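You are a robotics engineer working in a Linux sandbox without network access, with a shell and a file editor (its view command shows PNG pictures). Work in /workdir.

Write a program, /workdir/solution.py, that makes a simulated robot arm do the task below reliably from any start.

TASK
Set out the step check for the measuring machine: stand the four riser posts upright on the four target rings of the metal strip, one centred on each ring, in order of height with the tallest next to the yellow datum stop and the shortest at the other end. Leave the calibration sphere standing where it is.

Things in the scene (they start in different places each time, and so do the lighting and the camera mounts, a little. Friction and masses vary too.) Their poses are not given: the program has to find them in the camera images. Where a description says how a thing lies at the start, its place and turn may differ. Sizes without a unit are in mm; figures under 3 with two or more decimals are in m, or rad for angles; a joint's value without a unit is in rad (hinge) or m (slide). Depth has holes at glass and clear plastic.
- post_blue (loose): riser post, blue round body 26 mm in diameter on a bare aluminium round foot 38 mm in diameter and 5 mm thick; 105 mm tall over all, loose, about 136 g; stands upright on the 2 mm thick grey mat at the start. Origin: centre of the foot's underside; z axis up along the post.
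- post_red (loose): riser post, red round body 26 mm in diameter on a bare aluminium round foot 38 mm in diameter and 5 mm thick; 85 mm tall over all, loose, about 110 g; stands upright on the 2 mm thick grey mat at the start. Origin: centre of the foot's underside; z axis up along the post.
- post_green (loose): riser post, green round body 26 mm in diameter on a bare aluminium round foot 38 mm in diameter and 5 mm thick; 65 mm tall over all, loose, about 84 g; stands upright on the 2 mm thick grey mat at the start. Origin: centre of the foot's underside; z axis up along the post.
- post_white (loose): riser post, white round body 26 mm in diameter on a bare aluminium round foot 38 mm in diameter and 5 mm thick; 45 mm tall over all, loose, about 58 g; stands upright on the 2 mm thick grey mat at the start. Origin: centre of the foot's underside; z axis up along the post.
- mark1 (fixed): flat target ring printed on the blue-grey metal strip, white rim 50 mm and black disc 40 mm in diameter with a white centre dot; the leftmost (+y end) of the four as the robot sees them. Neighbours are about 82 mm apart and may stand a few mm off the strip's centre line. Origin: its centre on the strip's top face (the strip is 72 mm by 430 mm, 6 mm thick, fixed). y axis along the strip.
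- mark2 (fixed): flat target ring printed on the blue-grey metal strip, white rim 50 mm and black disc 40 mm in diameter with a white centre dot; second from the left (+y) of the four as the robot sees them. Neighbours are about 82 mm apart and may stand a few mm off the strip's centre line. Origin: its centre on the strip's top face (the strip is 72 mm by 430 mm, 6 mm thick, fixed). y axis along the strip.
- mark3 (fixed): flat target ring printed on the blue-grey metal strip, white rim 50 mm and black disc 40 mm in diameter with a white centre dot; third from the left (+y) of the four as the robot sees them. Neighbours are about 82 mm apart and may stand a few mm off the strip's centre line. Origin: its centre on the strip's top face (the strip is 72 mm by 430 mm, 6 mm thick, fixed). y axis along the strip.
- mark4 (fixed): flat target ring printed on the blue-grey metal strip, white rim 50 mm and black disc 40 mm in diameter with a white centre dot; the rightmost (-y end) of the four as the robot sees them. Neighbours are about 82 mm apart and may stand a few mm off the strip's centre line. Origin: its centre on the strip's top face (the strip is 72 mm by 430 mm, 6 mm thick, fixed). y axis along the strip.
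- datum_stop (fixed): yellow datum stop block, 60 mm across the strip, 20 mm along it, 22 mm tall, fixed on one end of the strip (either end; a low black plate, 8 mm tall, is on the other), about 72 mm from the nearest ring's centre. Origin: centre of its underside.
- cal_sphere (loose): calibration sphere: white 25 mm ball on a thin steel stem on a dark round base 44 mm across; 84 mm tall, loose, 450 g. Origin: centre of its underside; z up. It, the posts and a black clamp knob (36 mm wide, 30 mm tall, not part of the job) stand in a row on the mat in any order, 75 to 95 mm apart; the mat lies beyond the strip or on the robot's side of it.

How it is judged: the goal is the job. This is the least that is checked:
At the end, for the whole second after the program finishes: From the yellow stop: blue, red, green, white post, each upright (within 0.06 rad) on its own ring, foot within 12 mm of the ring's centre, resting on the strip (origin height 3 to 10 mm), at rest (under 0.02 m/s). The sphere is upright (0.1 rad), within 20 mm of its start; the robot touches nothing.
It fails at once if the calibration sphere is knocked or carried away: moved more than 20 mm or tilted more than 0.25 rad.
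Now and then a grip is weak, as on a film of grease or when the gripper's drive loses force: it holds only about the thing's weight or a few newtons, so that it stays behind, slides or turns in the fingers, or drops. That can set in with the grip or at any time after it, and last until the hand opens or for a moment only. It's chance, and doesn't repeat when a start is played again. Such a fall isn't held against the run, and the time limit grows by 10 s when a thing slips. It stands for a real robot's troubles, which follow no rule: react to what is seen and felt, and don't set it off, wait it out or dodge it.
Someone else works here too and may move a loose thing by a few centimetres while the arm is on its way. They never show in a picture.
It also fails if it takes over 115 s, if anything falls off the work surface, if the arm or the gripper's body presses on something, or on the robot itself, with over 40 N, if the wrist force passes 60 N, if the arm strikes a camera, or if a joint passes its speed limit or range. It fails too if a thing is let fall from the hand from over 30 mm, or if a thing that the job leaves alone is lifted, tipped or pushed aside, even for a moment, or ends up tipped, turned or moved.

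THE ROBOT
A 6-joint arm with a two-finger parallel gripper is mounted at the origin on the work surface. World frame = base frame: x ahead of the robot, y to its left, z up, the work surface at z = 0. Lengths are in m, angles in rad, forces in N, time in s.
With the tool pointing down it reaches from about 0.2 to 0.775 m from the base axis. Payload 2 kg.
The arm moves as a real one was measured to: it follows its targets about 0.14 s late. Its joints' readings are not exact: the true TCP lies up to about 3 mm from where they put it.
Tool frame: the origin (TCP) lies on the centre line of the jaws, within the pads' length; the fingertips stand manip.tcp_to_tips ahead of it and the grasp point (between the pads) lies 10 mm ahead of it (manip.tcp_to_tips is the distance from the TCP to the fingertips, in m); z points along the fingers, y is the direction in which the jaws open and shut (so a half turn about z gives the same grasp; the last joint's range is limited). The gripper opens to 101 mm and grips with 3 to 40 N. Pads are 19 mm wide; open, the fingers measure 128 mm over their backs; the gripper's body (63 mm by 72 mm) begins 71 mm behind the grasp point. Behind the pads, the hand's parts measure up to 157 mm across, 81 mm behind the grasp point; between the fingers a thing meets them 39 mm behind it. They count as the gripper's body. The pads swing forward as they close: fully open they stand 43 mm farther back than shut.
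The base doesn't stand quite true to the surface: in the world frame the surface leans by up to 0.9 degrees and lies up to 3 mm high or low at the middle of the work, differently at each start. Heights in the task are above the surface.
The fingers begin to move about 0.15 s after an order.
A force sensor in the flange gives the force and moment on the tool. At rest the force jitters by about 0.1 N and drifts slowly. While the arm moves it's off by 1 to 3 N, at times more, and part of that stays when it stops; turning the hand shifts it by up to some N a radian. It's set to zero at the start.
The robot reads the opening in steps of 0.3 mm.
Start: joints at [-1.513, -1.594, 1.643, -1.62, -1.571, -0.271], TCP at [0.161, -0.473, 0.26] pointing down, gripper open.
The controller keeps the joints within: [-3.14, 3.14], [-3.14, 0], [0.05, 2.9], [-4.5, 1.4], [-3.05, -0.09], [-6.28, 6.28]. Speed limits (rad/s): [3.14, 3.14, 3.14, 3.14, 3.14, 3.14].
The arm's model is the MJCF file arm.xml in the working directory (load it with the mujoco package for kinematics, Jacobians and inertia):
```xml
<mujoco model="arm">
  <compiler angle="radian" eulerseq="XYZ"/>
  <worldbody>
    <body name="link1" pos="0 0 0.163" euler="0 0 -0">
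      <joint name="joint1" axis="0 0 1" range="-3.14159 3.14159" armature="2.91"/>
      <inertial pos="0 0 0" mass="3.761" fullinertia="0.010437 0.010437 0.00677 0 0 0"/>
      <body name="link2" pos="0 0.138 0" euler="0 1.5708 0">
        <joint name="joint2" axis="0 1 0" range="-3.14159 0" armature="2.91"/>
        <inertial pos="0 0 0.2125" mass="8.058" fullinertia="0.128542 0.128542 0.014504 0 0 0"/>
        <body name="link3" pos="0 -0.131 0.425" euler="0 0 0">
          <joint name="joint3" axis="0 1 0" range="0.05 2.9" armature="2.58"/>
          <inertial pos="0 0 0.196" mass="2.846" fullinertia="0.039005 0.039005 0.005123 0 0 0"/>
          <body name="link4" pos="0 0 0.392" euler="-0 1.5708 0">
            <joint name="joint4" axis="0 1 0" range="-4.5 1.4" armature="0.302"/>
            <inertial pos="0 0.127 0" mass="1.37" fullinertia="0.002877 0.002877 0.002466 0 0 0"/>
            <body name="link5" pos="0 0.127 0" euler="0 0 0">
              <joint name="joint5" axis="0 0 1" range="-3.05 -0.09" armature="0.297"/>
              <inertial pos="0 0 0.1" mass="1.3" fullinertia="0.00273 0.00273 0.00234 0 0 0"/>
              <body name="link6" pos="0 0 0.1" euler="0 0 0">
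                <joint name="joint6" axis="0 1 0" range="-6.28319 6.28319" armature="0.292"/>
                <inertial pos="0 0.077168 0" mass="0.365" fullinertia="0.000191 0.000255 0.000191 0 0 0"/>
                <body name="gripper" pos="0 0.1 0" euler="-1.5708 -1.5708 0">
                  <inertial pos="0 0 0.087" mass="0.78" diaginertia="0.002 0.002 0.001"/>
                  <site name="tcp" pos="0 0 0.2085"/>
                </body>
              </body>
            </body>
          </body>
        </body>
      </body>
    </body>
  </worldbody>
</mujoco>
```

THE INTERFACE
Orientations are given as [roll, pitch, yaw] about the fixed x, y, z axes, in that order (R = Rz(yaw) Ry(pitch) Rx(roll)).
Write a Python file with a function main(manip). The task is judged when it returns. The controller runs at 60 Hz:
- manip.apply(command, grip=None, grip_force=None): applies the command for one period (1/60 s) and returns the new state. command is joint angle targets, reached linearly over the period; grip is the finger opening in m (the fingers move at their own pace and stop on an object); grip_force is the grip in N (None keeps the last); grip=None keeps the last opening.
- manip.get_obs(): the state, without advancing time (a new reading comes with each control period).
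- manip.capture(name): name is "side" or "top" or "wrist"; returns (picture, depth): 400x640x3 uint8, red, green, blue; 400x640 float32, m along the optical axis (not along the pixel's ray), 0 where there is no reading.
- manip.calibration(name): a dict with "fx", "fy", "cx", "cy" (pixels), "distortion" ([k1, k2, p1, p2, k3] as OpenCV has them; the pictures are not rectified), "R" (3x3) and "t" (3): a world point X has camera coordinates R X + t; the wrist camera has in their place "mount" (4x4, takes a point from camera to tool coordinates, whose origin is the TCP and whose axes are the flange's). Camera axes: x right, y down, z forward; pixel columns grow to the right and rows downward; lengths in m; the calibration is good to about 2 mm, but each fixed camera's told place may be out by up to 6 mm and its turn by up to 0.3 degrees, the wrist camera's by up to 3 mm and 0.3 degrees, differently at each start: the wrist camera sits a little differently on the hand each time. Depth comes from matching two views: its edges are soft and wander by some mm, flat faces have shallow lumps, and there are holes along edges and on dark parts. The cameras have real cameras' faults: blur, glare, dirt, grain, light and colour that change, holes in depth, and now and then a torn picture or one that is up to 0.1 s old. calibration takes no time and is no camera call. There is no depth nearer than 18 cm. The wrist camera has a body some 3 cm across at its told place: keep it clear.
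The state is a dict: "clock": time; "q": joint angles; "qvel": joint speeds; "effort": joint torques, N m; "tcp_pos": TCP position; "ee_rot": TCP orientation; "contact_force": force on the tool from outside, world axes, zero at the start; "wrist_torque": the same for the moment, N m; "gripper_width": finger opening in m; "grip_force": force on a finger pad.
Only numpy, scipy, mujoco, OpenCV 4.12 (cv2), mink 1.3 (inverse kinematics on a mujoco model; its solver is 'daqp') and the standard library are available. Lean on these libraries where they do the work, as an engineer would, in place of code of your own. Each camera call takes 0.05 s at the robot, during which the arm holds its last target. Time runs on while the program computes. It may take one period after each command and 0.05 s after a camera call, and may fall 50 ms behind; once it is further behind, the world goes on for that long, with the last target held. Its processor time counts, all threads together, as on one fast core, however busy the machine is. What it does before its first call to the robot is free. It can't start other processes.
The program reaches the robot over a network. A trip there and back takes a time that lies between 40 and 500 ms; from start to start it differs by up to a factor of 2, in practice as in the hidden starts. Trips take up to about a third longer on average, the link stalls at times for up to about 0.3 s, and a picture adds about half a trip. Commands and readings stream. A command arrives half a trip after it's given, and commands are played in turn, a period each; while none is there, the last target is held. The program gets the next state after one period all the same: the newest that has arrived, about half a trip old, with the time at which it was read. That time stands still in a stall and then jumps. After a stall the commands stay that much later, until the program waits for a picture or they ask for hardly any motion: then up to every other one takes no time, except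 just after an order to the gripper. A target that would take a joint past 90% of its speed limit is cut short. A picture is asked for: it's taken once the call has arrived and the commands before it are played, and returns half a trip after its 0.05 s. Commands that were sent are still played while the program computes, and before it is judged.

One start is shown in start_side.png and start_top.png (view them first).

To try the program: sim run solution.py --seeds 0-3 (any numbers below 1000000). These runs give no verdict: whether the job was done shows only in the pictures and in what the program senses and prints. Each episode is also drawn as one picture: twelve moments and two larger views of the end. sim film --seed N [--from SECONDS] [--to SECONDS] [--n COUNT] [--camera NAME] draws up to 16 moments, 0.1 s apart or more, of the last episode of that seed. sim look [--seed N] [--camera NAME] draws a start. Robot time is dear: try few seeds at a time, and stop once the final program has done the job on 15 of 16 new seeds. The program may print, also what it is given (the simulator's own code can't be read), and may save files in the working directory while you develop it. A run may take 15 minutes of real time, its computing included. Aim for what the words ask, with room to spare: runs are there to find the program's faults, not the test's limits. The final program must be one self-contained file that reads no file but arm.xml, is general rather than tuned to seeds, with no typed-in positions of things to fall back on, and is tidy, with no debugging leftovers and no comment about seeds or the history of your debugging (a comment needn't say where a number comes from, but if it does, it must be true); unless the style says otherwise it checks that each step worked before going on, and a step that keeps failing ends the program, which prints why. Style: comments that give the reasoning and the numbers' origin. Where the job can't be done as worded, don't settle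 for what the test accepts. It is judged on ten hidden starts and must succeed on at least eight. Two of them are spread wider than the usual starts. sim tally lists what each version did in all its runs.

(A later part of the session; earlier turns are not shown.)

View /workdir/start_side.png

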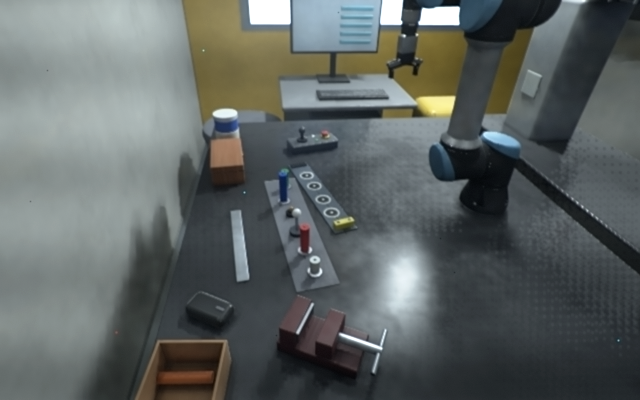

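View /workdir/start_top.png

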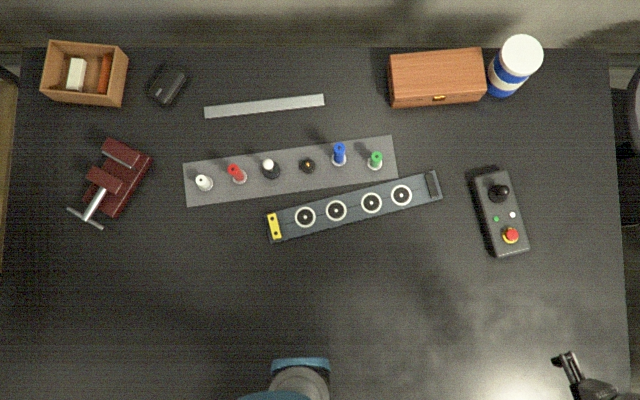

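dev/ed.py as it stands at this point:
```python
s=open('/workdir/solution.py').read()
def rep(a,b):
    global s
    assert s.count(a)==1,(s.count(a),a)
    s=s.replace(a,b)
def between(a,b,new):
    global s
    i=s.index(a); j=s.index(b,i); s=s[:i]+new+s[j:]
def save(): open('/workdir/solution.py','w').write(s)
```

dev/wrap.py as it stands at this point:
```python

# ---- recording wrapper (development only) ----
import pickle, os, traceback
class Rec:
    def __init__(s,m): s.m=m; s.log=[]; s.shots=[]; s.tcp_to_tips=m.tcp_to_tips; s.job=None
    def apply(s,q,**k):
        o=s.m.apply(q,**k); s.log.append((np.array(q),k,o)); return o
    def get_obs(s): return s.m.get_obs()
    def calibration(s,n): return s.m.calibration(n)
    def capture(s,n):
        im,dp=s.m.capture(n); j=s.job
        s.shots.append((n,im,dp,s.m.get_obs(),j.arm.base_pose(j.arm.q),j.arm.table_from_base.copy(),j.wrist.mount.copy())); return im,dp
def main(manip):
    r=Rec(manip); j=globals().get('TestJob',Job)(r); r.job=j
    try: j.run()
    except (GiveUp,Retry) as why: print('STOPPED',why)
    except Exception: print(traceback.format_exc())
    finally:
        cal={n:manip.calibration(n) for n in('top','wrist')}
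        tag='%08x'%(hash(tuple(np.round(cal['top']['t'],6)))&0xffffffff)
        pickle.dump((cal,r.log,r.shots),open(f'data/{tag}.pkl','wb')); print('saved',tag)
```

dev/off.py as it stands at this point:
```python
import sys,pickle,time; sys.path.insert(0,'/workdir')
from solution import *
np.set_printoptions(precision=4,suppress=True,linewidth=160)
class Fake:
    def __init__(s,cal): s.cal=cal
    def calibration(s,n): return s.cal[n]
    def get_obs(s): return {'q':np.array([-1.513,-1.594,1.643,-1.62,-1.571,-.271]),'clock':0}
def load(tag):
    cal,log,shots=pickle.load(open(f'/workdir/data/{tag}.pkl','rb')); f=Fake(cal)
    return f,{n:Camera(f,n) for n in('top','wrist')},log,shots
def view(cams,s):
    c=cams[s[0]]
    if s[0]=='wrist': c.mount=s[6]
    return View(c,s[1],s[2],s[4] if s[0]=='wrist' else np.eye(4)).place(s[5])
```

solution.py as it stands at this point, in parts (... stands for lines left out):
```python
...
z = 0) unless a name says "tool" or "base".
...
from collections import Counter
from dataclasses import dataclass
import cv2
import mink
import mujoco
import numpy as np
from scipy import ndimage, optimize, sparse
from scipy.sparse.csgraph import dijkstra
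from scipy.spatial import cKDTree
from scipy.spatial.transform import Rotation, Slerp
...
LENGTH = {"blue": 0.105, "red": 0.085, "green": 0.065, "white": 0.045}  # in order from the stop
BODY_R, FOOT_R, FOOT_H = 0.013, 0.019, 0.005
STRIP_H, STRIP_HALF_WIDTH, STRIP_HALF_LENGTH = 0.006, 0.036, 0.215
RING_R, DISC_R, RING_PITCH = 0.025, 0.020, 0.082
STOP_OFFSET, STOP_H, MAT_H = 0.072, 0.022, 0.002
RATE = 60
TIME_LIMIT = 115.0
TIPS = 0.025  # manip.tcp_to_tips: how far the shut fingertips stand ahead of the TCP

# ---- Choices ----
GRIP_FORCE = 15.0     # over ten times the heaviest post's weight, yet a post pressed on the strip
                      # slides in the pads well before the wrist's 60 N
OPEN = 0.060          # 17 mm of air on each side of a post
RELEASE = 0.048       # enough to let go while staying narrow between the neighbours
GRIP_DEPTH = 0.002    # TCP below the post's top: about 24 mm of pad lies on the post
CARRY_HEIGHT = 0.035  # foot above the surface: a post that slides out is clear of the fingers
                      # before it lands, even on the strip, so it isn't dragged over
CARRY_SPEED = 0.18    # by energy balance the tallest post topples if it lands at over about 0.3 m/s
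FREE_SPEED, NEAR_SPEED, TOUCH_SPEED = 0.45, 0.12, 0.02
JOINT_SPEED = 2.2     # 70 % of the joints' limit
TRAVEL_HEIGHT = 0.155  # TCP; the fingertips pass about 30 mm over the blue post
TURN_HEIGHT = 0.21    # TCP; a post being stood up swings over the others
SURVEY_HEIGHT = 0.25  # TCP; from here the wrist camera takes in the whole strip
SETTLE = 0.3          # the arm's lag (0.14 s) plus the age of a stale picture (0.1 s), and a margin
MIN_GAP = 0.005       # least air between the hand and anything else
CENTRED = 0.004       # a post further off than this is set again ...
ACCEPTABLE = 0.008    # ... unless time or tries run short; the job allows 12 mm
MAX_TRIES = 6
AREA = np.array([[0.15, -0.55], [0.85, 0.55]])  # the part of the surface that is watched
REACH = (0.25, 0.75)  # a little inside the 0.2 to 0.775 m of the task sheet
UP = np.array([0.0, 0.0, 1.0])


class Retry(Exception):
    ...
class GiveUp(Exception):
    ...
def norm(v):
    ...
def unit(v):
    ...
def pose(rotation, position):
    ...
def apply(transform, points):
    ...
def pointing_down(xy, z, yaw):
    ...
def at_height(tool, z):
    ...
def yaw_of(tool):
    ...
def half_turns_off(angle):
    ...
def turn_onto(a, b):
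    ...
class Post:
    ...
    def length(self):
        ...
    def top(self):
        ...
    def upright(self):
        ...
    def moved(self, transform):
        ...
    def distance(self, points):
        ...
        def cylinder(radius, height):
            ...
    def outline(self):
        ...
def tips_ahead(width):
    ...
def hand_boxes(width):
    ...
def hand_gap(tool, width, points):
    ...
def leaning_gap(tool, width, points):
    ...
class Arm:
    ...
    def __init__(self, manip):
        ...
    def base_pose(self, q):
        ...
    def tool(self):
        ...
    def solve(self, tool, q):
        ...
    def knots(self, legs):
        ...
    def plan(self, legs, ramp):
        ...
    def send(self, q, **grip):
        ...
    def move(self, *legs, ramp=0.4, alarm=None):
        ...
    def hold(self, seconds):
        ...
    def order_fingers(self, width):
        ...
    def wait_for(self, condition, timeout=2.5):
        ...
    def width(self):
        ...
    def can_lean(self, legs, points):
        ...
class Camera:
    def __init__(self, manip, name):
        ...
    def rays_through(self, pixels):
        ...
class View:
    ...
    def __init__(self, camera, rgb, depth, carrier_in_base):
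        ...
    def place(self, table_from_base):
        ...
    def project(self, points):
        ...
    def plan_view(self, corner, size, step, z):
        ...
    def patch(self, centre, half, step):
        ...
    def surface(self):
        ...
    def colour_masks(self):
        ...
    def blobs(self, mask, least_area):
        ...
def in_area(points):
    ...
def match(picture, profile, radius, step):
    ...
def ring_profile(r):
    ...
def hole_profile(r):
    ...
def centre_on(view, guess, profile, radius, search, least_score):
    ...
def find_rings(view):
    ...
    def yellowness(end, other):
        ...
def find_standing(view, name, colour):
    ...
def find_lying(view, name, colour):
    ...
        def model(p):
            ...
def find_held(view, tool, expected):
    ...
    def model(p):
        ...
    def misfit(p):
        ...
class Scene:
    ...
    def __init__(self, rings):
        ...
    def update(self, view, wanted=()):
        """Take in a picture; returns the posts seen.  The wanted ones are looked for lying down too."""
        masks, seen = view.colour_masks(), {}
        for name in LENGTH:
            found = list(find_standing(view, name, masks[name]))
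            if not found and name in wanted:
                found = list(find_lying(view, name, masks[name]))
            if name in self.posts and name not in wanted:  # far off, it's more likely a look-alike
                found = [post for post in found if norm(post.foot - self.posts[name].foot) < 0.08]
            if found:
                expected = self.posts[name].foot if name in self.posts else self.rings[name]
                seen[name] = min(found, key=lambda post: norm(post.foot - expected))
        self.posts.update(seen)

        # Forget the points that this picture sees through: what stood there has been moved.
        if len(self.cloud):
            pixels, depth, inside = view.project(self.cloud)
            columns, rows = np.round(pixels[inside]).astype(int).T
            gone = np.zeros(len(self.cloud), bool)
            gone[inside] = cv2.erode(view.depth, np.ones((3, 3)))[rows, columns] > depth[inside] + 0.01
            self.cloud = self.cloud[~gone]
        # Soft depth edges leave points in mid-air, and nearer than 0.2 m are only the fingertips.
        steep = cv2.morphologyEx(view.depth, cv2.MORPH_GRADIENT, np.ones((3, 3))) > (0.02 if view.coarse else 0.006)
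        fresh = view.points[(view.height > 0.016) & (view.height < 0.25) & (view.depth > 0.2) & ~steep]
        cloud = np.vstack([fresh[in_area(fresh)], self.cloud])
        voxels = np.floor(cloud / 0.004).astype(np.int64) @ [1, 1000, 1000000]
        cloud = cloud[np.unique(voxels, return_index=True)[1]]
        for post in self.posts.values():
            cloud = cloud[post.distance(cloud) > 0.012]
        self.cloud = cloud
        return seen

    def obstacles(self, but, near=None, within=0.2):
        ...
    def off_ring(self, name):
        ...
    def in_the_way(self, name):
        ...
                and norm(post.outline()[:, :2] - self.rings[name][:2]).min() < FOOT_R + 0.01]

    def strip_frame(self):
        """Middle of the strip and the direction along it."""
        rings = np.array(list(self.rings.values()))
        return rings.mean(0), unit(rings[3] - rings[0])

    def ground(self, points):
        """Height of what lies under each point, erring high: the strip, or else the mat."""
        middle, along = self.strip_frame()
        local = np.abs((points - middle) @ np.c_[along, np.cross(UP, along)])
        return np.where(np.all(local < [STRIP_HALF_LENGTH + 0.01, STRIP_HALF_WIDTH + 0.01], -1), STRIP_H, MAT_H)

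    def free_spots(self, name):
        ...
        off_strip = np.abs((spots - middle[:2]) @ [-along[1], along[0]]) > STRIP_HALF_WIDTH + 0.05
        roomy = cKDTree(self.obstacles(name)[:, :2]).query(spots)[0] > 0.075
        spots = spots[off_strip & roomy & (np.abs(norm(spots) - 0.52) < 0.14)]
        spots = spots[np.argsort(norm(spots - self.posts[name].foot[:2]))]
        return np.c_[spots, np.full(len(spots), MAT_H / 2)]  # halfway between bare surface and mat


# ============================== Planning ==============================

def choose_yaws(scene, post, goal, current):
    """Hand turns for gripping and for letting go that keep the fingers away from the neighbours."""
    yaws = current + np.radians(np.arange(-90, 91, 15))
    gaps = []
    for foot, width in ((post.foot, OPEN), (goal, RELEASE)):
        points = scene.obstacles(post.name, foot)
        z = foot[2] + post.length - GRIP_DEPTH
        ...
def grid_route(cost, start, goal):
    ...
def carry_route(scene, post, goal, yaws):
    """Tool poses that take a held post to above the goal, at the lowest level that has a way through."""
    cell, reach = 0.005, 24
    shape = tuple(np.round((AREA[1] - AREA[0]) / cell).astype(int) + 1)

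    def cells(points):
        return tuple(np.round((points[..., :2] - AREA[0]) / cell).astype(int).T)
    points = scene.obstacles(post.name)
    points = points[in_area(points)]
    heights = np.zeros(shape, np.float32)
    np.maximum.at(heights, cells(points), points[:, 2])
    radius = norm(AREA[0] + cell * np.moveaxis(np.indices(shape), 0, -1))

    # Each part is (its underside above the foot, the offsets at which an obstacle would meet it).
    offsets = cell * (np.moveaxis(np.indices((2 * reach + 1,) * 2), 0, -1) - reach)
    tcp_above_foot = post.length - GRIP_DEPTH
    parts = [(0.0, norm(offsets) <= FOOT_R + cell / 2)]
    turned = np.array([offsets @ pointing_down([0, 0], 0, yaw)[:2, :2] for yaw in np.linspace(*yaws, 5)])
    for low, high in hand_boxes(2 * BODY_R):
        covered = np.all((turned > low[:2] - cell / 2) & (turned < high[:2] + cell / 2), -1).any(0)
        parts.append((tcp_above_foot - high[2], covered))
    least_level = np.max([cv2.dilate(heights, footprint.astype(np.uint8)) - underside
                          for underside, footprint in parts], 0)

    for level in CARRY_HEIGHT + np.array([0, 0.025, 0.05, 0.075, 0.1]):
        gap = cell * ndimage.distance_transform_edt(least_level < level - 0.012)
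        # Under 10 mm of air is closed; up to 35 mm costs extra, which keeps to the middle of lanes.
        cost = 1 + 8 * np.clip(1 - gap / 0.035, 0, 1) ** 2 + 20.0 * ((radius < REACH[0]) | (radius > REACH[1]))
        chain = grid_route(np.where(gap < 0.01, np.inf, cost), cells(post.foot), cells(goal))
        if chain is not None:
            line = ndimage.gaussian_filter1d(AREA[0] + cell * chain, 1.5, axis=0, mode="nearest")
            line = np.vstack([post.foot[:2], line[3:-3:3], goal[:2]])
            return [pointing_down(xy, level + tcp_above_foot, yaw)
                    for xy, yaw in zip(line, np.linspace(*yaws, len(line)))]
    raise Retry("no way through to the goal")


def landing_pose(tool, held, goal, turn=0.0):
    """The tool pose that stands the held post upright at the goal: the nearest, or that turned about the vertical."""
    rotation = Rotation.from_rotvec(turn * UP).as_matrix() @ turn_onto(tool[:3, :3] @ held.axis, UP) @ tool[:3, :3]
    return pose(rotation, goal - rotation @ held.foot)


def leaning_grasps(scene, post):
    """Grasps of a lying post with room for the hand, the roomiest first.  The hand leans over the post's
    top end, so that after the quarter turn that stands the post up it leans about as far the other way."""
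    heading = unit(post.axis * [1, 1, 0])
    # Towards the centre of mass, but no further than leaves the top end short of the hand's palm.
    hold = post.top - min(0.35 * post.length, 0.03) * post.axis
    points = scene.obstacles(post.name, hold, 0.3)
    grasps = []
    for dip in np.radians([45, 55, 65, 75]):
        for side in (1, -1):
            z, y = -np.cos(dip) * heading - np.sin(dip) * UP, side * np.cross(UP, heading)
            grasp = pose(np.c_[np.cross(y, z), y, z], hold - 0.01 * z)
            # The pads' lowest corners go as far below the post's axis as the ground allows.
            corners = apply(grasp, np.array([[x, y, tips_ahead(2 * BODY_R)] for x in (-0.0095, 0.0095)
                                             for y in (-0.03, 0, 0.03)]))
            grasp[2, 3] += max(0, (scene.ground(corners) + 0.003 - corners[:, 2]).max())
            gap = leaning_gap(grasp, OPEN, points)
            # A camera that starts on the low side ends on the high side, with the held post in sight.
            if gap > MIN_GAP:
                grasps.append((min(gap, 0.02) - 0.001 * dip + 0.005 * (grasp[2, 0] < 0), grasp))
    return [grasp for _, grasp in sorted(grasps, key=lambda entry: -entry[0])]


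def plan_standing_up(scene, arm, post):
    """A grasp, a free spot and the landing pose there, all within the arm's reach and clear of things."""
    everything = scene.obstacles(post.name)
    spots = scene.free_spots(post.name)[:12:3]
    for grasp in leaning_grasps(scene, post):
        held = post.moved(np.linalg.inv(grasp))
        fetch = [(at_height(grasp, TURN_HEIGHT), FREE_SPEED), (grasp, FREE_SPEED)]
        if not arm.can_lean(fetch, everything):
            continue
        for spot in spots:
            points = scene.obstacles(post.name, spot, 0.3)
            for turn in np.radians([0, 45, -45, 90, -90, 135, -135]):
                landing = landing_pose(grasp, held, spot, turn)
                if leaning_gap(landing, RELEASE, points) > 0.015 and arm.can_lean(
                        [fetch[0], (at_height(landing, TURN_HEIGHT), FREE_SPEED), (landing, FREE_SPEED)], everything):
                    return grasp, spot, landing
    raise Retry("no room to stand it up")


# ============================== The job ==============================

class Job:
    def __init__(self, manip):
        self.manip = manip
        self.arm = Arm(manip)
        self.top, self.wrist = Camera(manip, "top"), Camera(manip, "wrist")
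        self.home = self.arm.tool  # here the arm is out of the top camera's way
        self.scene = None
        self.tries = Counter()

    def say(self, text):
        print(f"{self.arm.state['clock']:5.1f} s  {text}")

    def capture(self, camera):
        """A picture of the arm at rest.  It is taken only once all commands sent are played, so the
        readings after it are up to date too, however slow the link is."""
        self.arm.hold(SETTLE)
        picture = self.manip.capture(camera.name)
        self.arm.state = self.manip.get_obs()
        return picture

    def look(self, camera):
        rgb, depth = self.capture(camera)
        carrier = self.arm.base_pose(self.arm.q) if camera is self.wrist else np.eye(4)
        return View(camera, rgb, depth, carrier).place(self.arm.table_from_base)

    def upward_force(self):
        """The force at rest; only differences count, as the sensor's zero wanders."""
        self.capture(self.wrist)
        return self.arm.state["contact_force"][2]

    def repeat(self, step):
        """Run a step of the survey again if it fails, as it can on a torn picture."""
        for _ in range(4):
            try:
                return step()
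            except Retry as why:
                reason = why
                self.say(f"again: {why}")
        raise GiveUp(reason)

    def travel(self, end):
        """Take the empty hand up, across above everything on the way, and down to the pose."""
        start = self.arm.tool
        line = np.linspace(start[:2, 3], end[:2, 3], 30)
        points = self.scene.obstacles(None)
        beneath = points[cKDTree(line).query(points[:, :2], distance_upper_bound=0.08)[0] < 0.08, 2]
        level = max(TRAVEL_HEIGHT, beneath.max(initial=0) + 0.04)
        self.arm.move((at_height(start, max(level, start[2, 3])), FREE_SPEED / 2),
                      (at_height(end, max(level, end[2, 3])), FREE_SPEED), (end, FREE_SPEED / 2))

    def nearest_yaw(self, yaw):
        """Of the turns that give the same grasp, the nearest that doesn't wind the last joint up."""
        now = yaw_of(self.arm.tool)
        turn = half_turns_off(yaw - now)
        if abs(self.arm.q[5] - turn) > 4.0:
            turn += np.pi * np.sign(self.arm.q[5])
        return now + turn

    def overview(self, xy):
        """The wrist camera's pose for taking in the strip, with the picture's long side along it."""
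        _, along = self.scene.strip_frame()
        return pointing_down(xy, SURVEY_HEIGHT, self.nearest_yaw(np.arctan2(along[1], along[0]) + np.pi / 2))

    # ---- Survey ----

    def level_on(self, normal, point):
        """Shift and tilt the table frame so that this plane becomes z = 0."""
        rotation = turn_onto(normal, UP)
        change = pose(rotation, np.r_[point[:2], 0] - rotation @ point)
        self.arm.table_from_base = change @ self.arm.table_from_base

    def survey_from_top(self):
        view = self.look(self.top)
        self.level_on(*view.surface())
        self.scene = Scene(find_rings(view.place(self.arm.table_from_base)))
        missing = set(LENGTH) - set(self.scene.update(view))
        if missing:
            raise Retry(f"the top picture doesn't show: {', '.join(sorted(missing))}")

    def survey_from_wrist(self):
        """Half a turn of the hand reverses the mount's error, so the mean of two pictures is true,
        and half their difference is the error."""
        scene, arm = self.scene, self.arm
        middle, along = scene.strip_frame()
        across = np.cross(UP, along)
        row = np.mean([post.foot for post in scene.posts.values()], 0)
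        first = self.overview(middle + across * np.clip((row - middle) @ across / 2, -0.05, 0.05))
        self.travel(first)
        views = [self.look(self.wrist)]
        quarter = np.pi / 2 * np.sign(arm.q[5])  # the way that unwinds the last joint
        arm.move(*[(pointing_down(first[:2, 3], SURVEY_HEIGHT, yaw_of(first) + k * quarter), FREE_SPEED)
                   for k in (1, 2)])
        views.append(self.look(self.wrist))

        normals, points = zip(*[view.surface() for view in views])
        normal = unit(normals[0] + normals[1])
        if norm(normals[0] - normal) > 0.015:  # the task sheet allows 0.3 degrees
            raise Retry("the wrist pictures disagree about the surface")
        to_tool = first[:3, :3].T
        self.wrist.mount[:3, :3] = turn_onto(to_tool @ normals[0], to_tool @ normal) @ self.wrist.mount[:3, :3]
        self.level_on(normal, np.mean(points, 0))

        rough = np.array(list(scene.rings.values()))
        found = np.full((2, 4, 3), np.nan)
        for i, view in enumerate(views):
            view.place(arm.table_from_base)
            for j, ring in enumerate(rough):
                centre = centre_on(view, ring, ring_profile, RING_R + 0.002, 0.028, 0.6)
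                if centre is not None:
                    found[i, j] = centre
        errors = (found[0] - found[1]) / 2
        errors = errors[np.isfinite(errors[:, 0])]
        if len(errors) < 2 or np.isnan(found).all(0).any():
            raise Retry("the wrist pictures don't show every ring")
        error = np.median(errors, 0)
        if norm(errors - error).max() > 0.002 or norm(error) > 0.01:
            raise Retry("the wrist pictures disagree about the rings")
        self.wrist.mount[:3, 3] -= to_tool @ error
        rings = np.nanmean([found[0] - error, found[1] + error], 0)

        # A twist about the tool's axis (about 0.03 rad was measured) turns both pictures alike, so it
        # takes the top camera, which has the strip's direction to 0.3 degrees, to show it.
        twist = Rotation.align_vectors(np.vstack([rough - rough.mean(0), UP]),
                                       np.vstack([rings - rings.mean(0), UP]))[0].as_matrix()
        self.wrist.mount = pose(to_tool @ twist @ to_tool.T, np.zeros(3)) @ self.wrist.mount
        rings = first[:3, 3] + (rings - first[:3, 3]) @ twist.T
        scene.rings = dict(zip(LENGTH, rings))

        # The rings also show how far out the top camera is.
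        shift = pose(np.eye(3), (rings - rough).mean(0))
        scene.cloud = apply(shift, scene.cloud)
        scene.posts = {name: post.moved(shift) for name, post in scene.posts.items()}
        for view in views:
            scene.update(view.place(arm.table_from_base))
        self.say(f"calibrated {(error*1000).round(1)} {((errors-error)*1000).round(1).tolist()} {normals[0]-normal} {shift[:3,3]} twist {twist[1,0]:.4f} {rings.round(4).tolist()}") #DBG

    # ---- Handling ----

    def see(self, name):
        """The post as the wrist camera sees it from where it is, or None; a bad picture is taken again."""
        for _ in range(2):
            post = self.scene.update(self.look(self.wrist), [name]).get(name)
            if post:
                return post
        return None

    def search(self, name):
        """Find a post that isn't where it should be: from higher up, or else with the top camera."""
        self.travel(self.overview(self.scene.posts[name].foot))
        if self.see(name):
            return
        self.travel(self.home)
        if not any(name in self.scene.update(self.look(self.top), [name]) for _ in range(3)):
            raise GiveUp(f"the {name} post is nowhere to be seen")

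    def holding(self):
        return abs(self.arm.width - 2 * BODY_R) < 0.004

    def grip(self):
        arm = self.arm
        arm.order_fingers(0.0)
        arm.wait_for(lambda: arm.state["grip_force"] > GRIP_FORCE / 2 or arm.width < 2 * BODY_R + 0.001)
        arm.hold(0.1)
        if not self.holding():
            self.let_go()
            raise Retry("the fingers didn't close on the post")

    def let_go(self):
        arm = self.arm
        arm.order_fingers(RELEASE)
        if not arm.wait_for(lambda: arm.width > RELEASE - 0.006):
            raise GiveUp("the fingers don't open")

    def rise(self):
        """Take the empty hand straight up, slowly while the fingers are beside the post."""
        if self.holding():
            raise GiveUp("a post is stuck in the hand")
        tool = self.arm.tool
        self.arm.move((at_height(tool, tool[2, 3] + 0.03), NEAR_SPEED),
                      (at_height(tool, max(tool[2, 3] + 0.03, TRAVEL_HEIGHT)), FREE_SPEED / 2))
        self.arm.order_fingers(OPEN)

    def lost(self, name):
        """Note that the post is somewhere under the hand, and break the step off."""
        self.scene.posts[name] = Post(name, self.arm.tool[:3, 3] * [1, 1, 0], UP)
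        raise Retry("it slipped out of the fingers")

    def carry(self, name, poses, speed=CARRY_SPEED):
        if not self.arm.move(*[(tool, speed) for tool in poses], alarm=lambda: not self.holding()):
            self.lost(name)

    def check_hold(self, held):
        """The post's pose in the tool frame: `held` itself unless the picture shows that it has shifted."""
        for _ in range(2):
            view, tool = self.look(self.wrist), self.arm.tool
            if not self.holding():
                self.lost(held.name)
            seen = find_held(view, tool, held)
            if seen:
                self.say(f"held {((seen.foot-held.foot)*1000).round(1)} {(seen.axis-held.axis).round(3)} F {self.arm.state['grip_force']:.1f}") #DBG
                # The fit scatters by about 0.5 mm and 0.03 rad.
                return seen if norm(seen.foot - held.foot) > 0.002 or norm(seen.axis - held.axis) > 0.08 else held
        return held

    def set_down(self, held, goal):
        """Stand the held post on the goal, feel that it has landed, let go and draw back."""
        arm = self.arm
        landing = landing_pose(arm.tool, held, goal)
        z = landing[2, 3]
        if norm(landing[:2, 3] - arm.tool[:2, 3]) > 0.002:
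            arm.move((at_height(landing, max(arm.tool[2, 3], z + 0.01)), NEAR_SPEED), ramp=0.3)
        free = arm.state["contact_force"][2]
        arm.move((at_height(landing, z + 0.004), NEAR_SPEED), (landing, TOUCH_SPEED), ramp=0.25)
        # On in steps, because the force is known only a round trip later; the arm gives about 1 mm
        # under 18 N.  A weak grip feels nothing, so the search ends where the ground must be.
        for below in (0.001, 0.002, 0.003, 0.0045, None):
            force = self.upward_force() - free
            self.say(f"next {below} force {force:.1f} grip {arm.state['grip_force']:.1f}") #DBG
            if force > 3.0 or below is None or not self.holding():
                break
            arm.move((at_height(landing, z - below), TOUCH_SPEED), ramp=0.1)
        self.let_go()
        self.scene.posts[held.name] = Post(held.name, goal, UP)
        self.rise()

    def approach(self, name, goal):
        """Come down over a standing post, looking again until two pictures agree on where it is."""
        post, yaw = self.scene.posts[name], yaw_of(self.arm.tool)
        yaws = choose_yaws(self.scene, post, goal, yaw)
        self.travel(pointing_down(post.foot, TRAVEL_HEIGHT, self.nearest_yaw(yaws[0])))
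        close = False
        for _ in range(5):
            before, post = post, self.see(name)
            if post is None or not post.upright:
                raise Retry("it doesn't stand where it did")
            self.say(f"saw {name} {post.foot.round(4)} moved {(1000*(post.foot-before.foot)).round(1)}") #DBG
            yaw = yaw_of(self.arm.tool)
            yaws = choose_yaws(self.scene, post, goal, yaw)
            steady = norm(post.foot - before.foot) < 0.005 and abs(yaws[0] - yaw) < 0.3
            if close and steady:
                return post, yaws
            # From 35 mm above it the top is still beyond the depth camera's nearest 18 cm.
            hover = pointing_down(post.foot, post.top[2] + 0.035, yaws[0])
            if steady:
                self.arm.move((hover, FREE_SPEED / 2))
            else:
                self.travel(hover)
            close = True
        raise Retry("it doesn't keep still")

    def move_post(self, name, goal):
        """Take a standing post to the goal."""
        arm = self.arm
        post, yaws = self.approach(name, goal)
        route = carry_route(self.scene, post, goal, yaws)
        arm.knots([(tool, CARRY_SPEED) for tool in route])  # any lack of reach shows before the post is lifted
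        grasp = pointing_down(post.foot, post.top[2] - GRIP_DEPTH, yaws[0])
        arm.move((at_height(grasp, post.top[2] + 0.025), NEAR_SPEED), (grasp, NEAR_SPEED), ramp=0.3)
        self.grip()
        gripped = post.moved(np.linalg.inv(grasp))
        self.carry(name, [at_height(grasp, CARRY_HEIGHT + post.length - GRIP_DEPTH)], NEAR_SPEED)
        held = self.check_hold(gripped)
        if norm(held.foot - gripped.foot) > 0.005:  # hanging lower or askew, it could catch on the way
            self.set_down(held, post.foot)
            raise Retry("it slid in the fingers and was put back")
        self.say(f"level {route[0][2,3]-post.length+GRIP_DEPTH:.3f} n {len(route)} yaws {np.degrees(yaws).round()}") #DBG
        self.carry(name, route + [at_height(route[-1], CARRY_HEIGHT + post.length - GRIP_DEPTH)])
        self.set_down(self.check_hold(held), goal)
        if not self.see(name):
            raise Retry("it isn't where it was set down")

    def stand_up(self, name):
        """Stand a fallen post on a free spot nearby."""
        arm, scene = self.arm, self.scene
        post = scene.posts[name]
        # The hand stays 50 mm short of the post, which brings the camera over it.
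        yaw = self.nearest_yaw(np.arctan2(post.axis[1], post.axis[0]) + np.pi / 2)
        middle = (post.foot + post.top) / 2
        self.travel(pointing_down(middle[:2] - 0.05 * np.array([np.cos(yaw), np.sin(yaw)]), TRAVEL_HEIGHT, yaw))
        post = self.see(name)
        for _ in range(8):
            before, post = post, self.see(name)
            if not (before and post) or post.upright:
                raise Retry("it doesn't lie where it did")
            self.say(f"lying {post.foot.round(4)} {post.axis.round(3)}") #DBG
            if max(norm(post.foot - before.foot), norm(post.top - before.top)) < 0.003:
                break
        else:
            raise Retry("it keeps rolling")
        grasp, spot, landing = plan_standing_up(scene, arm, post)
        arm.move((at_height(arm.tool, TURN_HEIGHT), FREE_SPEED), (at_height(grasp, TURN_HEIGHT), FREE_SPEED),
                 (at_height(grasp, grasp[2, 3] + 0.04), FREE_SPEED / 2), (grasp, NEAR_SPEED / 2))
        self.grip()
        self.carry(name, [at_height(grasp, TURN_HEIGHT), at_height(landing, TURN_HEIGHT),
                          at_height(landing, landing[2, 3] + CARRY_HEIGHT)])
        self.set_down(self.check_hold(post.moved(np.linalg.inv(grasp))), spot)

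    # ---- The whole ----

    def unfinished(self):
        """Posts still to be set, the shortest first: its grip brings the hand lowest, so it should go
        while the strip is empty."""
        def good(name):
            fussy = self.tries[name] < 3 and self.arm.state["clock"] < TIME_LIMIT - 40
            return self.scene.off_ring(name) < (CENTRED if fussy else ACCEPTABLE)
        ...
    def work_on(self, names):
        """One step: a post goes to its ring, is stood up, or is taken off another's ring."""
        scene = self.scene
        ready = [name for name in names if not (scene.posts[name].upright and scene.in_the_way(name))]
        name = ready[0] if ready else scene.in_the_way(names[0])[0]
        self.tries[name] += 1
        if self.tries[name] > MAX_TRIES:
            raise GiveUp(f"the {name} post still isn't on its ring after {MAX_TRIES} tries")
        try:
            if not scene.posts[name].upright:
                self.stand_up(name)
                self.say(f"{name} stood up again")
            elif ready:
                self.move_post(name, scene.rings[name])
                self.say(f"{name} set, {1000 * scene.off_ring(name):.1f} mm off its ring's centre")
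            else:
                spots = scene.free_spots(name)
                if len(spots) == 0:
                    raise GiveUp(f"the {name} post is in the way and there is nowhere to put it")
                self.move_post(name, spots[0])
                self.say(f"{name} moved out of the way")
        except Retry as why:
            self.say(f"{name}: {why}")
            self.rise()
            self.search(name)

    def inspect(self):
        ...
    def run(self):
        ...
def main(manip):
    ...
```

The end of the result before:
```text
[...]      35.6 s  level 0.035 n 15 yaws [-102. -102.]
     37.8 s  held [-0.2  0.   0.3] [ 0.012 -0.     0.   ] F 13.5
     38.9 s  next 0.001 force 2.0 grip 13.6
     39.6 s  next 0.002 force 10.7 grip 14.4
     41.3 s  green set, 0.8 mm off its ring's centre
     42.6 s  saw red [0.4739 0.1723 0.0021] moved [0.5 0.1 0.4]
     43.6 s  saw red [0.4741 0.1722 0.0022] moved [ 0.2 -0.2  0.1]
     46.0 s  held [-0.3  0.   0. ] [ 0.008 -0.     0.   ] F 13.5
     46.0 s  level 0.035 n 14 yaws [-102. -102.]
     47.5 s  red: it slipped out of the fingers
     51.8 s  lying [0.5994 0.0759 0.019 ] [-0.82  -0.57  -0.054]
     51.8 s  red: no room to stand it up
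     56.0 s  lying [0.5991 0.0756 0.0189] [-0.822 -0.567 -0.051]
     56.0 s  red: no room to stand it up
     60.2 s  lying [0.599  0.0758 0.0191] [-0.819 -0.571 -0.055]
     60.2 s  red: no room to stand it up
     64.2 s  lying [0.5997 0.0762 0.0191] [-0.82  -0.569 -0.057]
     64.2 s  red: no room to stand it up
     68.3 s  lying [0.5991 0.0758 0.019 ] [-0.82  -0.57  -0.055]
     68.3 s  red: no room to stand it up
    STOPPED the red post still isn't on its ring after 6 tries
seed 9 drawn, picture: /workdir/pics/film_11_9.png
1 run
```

```bash
cd /workdir; wc -l solution.py; grep -n "^def \|^class \|    def " solution.py | awk '{print $2,$3}' | sort | uniq -d; rm -f data/0eda47aa.pkl; ls -la data; sim film --seed 9 --from 26 --to 29 --n 12 --camera wrist; sim film --seed 9 --from 46.2 --to 48.4 --n 12 --camera wrist
```

View /workdir/pics/film_11_9.png

```text
1098 solution.py
def __init__(self,
def model(p):
total 476004
drwxr-xr-x 2 agent agent     4096 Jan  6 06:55 .
drwxr-xr-x 5 agent agent     4096 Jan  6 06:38 ..
-rw-r--r-- 1 agent agent 62516626 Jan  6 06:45 17bf3903.pkl
-rw-r--r-- 1 agent agent 56961155 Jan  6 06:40 76749e34.pkl
-rw-r--r-- 1 agent agent 44975849 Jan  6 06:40 7ba23a6c.pkl
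-rw-r--r-- 1 agent agent 58891976 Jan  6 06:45 af441d65.pkl
-rw-r--r-- 1 agent agent 66041574 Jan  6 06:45 bdf78b5b.pkl
-rw-r--r-- 1 agent agent 67108864 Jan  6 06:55 d7d8a8db.pkl
-rw-r--r-- 1 agent agent 35385270 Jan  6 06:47 d89c6552.pkl
-rw-r--r-- 1 agent agent 58957864 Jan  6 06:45 f06e81d9.pkl
-rw-r--r-- 1 agent agent 36564267 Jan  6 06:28 survey_0.pkl
picture: /workdir/pics/part_1_9.png
picture: /workdir/pics/part_2_9.png
```

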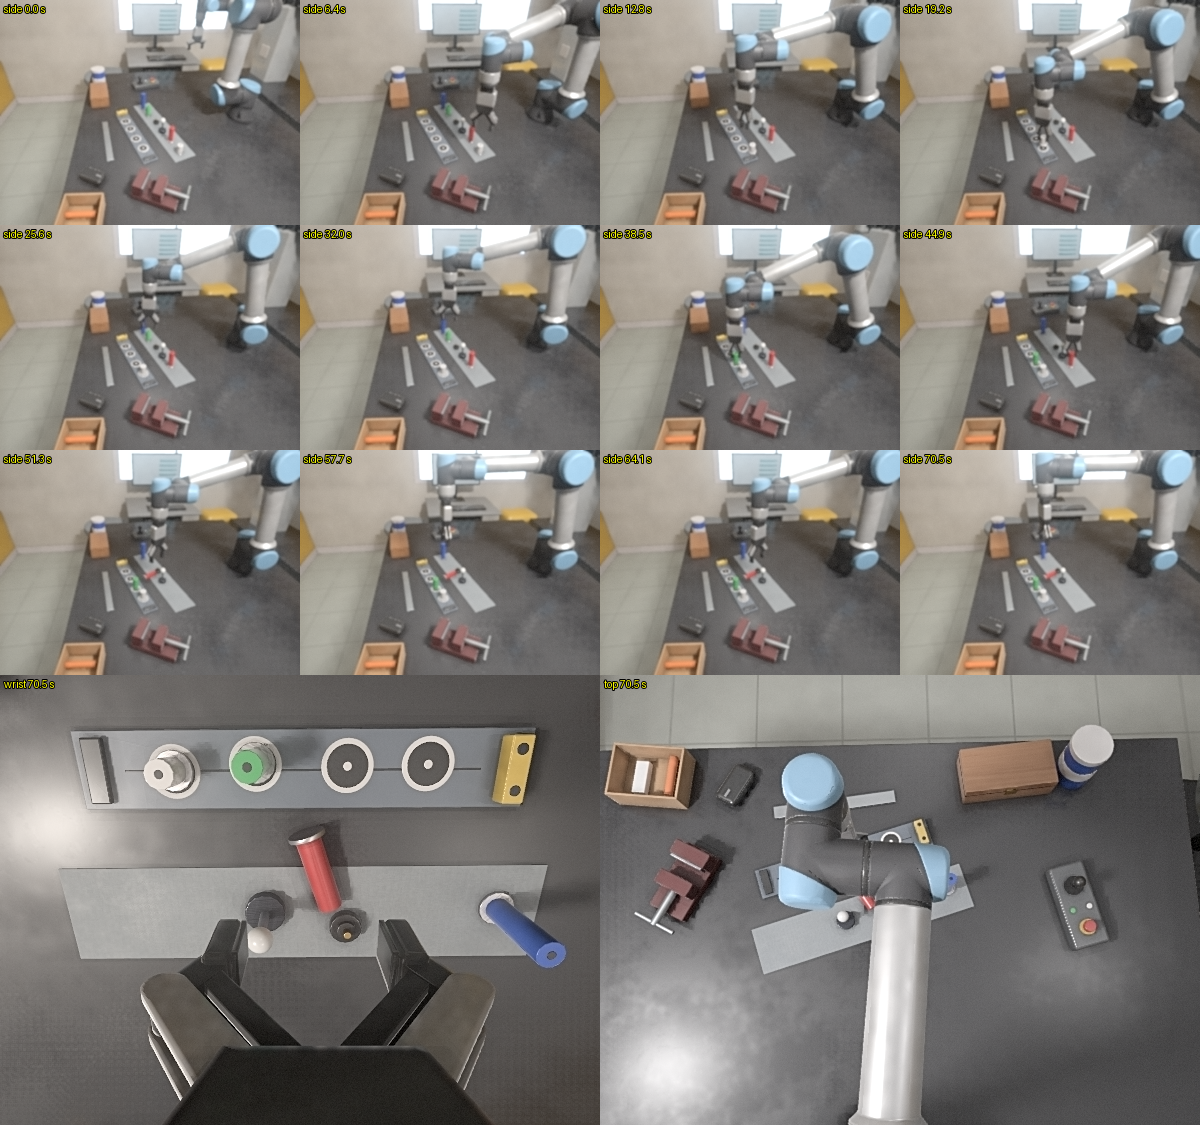

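View /workdir/pics/part_1_9.png

View /workdir/pics/part_2_9.png

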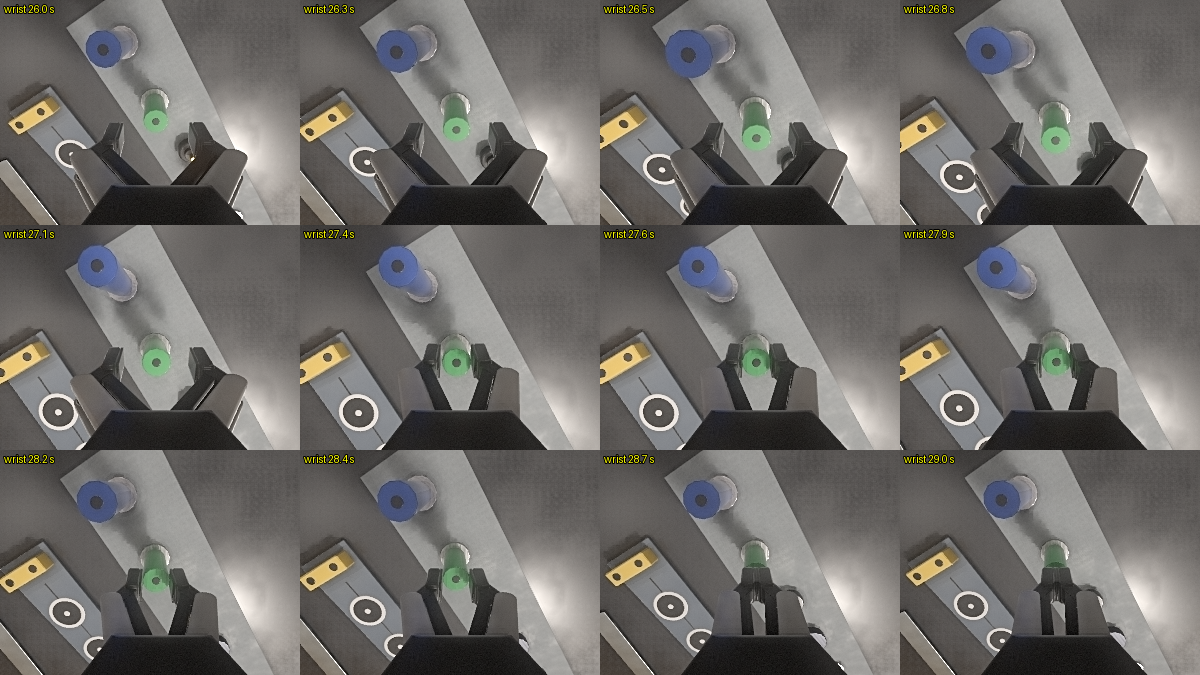

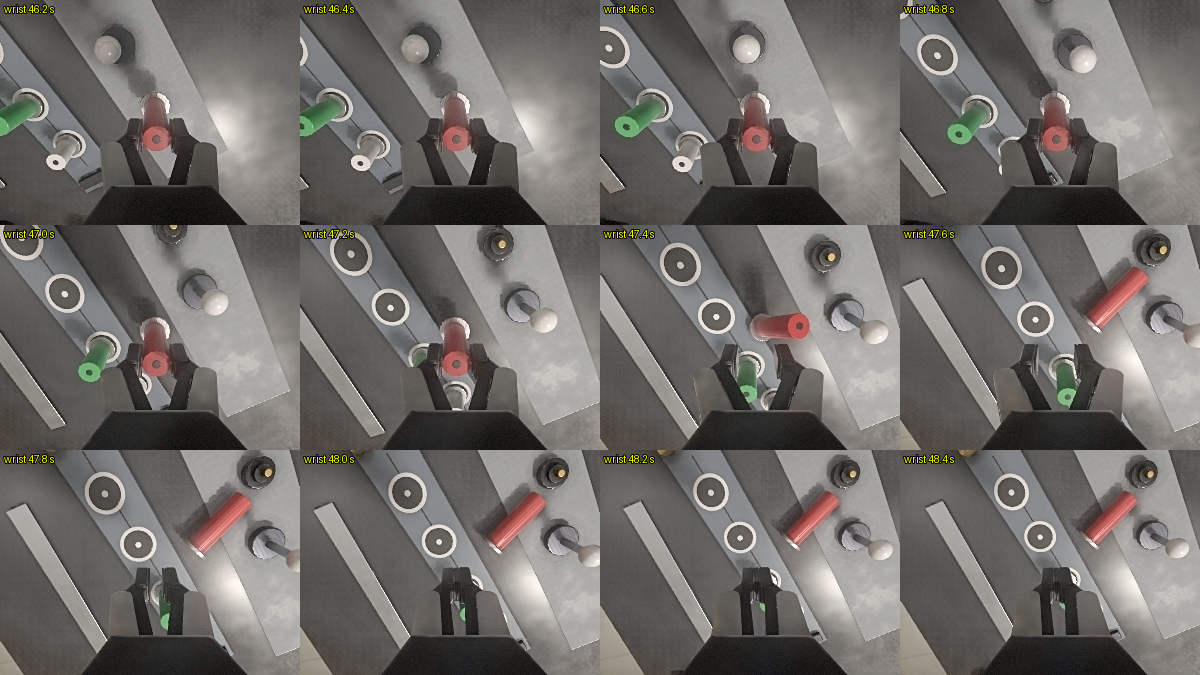

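```bash
cd /workdir; rm data/d7d8a8db.pkl; python3 - <<'EOF'
import sys; sys.path.insert(0,'dev')
from ed import *
between("def leaning_grasps","\n\n# ============================== The job",'''def lying_grasp(scene, post, from_top, dip, side):
    """A grasp of a lying post `from_top` short of its top end, the hand leaning over that end and pointing
    `dip` below the level; `side` picks one of the two half turns."""
    heading = unit(post.axis * [1, 1, 0])
    z, y = -np.cos(dip) * heading - np.sin(dip) * UP, side * np.cross(UP, heading)
    grasp = pose(np.c_[np.cross(y, z), y, z], post.top - from_top * post.axis - GRASP_POINT * z)
    # The pads' lowest corners go as far below the post's axis as the ground allows.
    corners = apply(grasp, np.array([[a, b, tips_ahead(2 * BODY_R)] for a in (-0.01, 0.01) for b in (-0.03, 0, 0.03)]))
    grasp[2, 3] += max(0, (scene.ground(corners) + 0.003 - corners[:, 2]).max())
    return grasp


def over_and_down(tool):
    return [(at_height(tool, TURN_HEIGHT), FREE_SPEED), (tool, FREE_SPEED)]


def plan_standing_up(scene, arm, post):
    """A grasp, a free spot and the landing pose there, or None if there is no room.  The hand leans, so that
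    after the quarter turn that stands the post up it leans the other way instead of lying on the surface."""
    everything = scene.obstacles(post.name)
    nearby = scene.obstacles(post.name, post.top, 0.3)
    # Towards the centre of mass, but no further than leaves the top end short of the hand's palm.
    from_top = min(0.35 * post.length, 0.03)
    # The first side has the camera low at the start and high at the end, with the held post in its sight.
    for side in (1, -1):
        for dip in np.radians([45, 55, 65, 75]):
            grasp = lying_grasp(scene, post, from_top, dip, side)
            if leaning_gap(grasp, NARROW, nearby) < 2 * MIN_GAP or not arm.can_lean(over_and_down(grasp), everything):
                continue
            held = post.moved(np.linalg.inv(grasp))
            for spot in scene.free_spots(post, 0.075)[:9:3]:
                around = scene.obstacles(post.name, spot, 0.3)
                for turn in np.radians([0, 45, -45, 90, -90, 135, -135]):
                    landing = landing_pose(grasp, held, spot, turn)
                    if leaning_gap(landing, NARROW, around) > 3 * MIN_GAP and arm.can_lean(
                            over_and_down(grasp)[:1] + over_and_down(landing), everything):
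                        return grasp, spot, landing
    return None


def plan_lifting_out(scene, arm, post):
    """For a lying post that is hemmed in: a grasp from straight above, and the pose that lays the post
    down where there is room to stand it up."""
    nearby = scene.obstacles(post.name, post.top, 0.3)
    heading = unit(post.axis * [1, 1, 0])
    side = 1 if lying_grasp(scene, post, 0, np.pi / 2, 1)[:3, 1] @ arm.tool[:3, 1] > 0 else -1
    # Anywhere the pads are clear of the foot; the nearer the middle the better, given 12 mm of air.
    grasps = [lying_grasp(scene, post, from_top, np.pi / 2, side)
              for from_top in sorted(np.arange(0.012, post.length - 0.018, 0.006), key=lambda d: abs(d - post.length / 2))]
    grasp = max(grasps, key=lambda grasp: min(hand_gap(grasp, NARROW, nearby), 0.012))
    if hand_gap(grasp, NARROW, nearby) < MIN_GAP / 2:
        raise Retry("no room for the fingers")
    held = post.moved(np.linalg.inv(grasp))
    slope = np.arctan((FOOT_R - BODY_R) / (post.length - FOOT_H))
    for spot in scene.free_spots(post, 0.11)[:9:3]:
        for turn in np.radians([0, 90, -90, 170]):
            spin = Rotation.from_rotvec(turn * UP).as_matrix()
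            axis = np.cos(slope) * spin @ heading - np.sin(slope) * UP
            laid = Post(post.name, spot + FOOT_R * UP - post.length / 2 * axis * [1, 1, 0], axis)
            if plan_standing_up(scene, arm, laid):
                rotation = turn_onto(spin @ post.axis, axis) @ spin @ grasp[:3, :3]
                return grasp, laid, pose(rotation, laid.foot - rotation @ held.foot)
    raise Retry("nowhere to lay it down")
''')
s_=None
import ed
ed.s=ed.s.replace("RELEASE","NARROW")
rep("NARROW = 0.048       # enough to let go while staying narrow between the neighbours","NARROW = 0.048        # for letting go, and for a fallen post, which may lie close to other things")
rep("GRIP_FORCE = 15.0","GRIP_FORCE = 15.0")
rep("TIPS = 0.025  # manip","GRASP_POINT = 0.010  # ahead of the TCP\nTIPS = 0.025  # manip")
between("    def ground(self","\n\n# ============================== Planning",'''    def beyond_strip(self, points):
        """How far each point lies outside the strip's outline; negative inside."""
        middle, along = self.strip_frame()
        local = np.abs((points[..., :2] - middle[:2]) @ np.c_[along, np.cross(UP, along)][:2])
        return (local - [STRIP_HALF_LENGTH, STRIP_HALF_WIDTH]).max(-1)

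    def ground(self, points):
        """Height of what lies under each point, erring high: the strip, or else the mat."""
        return np.where(self.beyond_strip(points) < 0.01, STRIP_H, MAT_H)

    def free_spots(self, post, room):
        """Places off the strip, in easy reach and with `room` around them; the nearest to the post first."""
        spots = np.mgrid[0.3:0.66:0.03, -0.36:0.37:0.03].reshape(2, -1).T
        roomy = cKDTree(self.obstacles(post.name)[:, :2]).query(spots)[0] > room
        spots = spots[roomy & (self.beyond_strip(spots) > room - 0.025) & (np.abs(norm(spots) - 0.52) < 0.14)]
        spots = spots[np.argsort(norm(spots - post.foot[:2]))]
        return np.c_[spots, np.full(len(spots), MAT_H / 2)]  # halfway between bare surface and mat
''')
rep("scene.free_spots(name)\n","scene.free_spots(scene.posts[name], 0.075)\n")
rep("""        fresh = view.points[(view.height > 0.016) & (view.height < 0.25) & (view.depth > 0.2) & ~steep]
        cloud = np.vstack([fresh[in_area(fresh)], self.cloud])
""","""        fresh = view.points[(view.height > MAT_H + 0.005) & (view.height < 0.25) & (view.depth > 0.2) & ~steep]
        fresh = fresh[in_area(fresh) & (fresh[:, 2] > self.ground(fresh) + (0.014 if view.coarse else 0.005))]
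        cloud = np.vstack([fresh, self.cloud])
""")
rep("""    radius = norm(AREA[0] + cell * np.moveaxis(np.indices(shape), 0, -1))
""","""    # Keep within reach, and cross the strip's edge rather than follow it: a post that lands on it topples.
    places = AREA[0] + cell * np.moveaxis(np.indices(shape), 0, -1)
    toll = (1 + 20.0 * ((norm(places) < REACH[0]) | (norm(places) > REACH[1]))
            + 2.0 * (np.abs(scene.beyond_strip(places) - 0.008) < 0.014))
""")
rep("cost = 1 + 8 * np.clip(1 - gap / 0.035, 0, 1) ** 2 + 20.0 * ((radius < REACH[0]) | (radius > REACH[1]))","cost = toll + 12 * np.clip(1 - gap / 0.035, 0, 1) ** 2")
between("    def set_down(self","    def approach",'''    def lower_and_let_go(self, landing):
        """Lower the held post to the pose where it should land, feel that it has, and let go."""
        arm, z = self.arm, landing[2, 3]
        free = arm.state["contact_force"][2]
        if norm(landing[:2, 3] - arm.tool[:2, 3]) > 0.002:
            arm.move((at_height(landing, max(arm.tool[2, 3], z + 0.01)), NEAR_SPEED), ramp=0.3)
        arm.move((at_height(landing, z + 0.004), NEAR_SPEED), (landing, TOUCH_SPEED), ramp=0.25)
        # On in steps, because the force is known only a round trip later; the arm gives about 1 mm
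        # under 18 N.  A weak grip feels nothing, so the search ends where the ground must be.
        for below in (0.001, 0.002, 0.003, 0.0045, None):
            force = self.upward_force() - free
            self.say(f"next {below} force {force:.1f} grip {arm.state['grip_force']:.1f}") #DBG
            if force > 3.0 or below is None or not self.holding():
                break
            arm.move((at_height(landing, z - below), TOUCH_SPEED), ramp=0.1)
        self.let_go()
        self.rise()

    def set_down(self, held, goal):
        self.lower_and_let_go(landing_pose(self.arm.tool, held, goal))
        self.scene.posts[held.name] = Post(held.name, goal, UP)

''')
rep('''        """Stand a fallen post on a free spot nearby."""''','''        """Stand a fallen post on a free spot nearby or, if it's hemmed in, lay it there first."""''')
between("        grasp, spot, landing = plan_standing_up(scene, arm, post)\n","    # ---- The whole",'''        plan = plan_standing_up(scene, arm, post)
        grasp, outcome, landing = plan or plan_lifting_out(scene, arm, post)
        arm.order_fingers(NARROW)
        # Only a leaning hand needs height to turn in.
        level = TURN_HEIGHT if plan else TRAVEL_HEIGHT
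        arm.move((at_height(arm.tool, level), FREE_SPEED), (at_height(grasp, level), FREE_SPEED),
                 (at_height(grasp, grasp[2, 3] + 0.04), FREE_SPEED / 2), (grasp, NEAR_SPEED / 2))
        self.grip()
        self.carry(name, [at_height(grasp, level), at_height(landing, level),
                          at_height(landing, landing[2, 3] + CARRY_HEIGHT)])
        if plan:
            self.set_down(self.check_hold(post.moved(np.linalg.inv(grasp))), outcome)
            self.say(f"{name} stood up again")
        else:
            self.upward_force()
            self.lower_and_let_go(landing)
            scene.posts[name] = outcome
            self.say(f"{name} laid in the open")

''')
rep('''                self.stand_up(name)
                self.say(f"{name} stood up again")
''','''                self.stand_up(name)
''')
rep("            self.upward_force()\n            self.lower","            self.capture(self.wrist)  # brings the force reading up to date\n            self.lower")
rep("name = ready[0] if ready else","# One that keeps failing waits for the others, which may be what hems it in.\n        name = min(ready, key=lambda name: self.tries[name] // 4) if ready else")
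rep("MAX_TRIES = 6","MAX_TRIES = 8         # steps per post; a fall can take four")
rep("fussy = self.tries[name] < 3 and","fussy = self.placings[name] < 2 and")
rep("        self.tries = Counter()","        self.tries, self.placings = Counter(), Counter()")
rep("                self.move_post(name, scene.rings[name])\n","                self.move_post(name, scene.rings[name])\n                self.placings[name] += 1\n")
ed.save()
w=open('dev/wrap.py').read()
w=w.replace("        s.shots.append(","        import sys\n        if sys._getframe(2).f_code.co_name=='look': s.shots.append(").replace("j.wrist.mount.copy())); return im,dp","j.wrist.mount.copy()))\n        return im,dp")
w=w.replace("pickle.dump((cal,r.log,r.shots)","sh=[(x[0],x[1],(x[2]*2e4).clip(0,65535).astype(np.uint16))+x[3:] for x in r.shots[-45:]]\n        pickle.dump((cal,r.log,sh)")
open('dev/wrap.py','w').write(w)
o=open('dev/off.py').read()
o=o.replace("f=Fake(cal)\n","f=Fake(cal)\n    shots=[(x[0],x[1],x[2].astype(np.float32)/2e4 if x[2].dtype==np.uint16 else x[2])+x[3:] for x in shots]\n")
open('dev/off.py','w').write(o)
EOF
cat > dev/t2.py <<'EOF'
# offline: replay survey, then throw lying posts at random near the lane and plan
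from off import *
import matplotlib
EOF
cat > dev/t2.py <<'EOF'
from off import *
rng=np.random.default_rng(0)
res=Counter();tm=[]
for tag in ('17bf3903','af441d65','bdf78b5b','f06e81d9'):
    f,cams,log,shots=load(tag); j=Job(f); it=iter(shots)
    def cap(c):
        s=next(it); return s[1],s[2]
    j.capture=cap; j.arm.send=lambda q,**k:setattr(j.arm,'q',q); j.say=lambda t:None
    j.survey_from_top()
    def look(c):
        s=next(it); return View(c,s[1],s[2],s[4]).place(j.arm.table_from_base)
    j.look=look; j.survey_from_wrist(); sc=j.scene
    print(tag,len(sc.cloud),'low',(sc.cloud[:,2]<.012).sum())
    base=dict(sc.posts)
    for k in range(25):
        order=list(reversed(LENGTH)); i=rng.integers(4); name=order[i]; sc.posts=dict(base)
        for n in order[:i]: sc.posts[n]=Post(n,sc.rings[n],UP)
        p=sc.posts[name]; r=carry_route(sc,p,sc.rings[name],choose_yaws(sc,p,sc.rings[name],0.))
        while 1:
            xy=r[rng.integers(len(r))][:2,3]+rng.normal(0,.02,2); h=rng.uniform(0,6.28)
            post=Post(name,np.r_[xy,.019],unit(np.array([np.cos(h),np.sin(h),-.006/(p.length-.005)])))
            if post.distance(sc.obstacles(name,post.foot)).min()>.002 and np.all(sc.beyond_strip(np.array([post.foot,post.top]))>0): break
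        sc.posts[name]=post; yaw=j.nearest_yaw(h+np.pi/2)
        j.travel(pointing_down(xy,TRAVEL_HEIGHT,yaw))
        t=time.process_time()
        try:
            pl=plan_standing_up(sc,j.arm,post)
            if pl: o='direct camlow' if pl[0][2,0]<0 else 'direct camhigh'
            else: plan_lifting_out(sc,j.arm,post); o='lift'
        except Retry as e: o=str(e)
        tm.append(time.process_time()-t); res[o]+=1
print(res,np.percentile(tm,[50,90,100]))
EOF
python3 dev/t2.py
```

```text
17bf3903 6042 low 142
af441d65 6937 low 151
bdf78b5b 6513 low 175
f06e81d9 6890 low 234
Counter({'direct camhigh': 45, 'lift': 29, 'direct camlow': 19, 'no room for the fingers': 7}) [0.1214 0.3448 0.9116]
```

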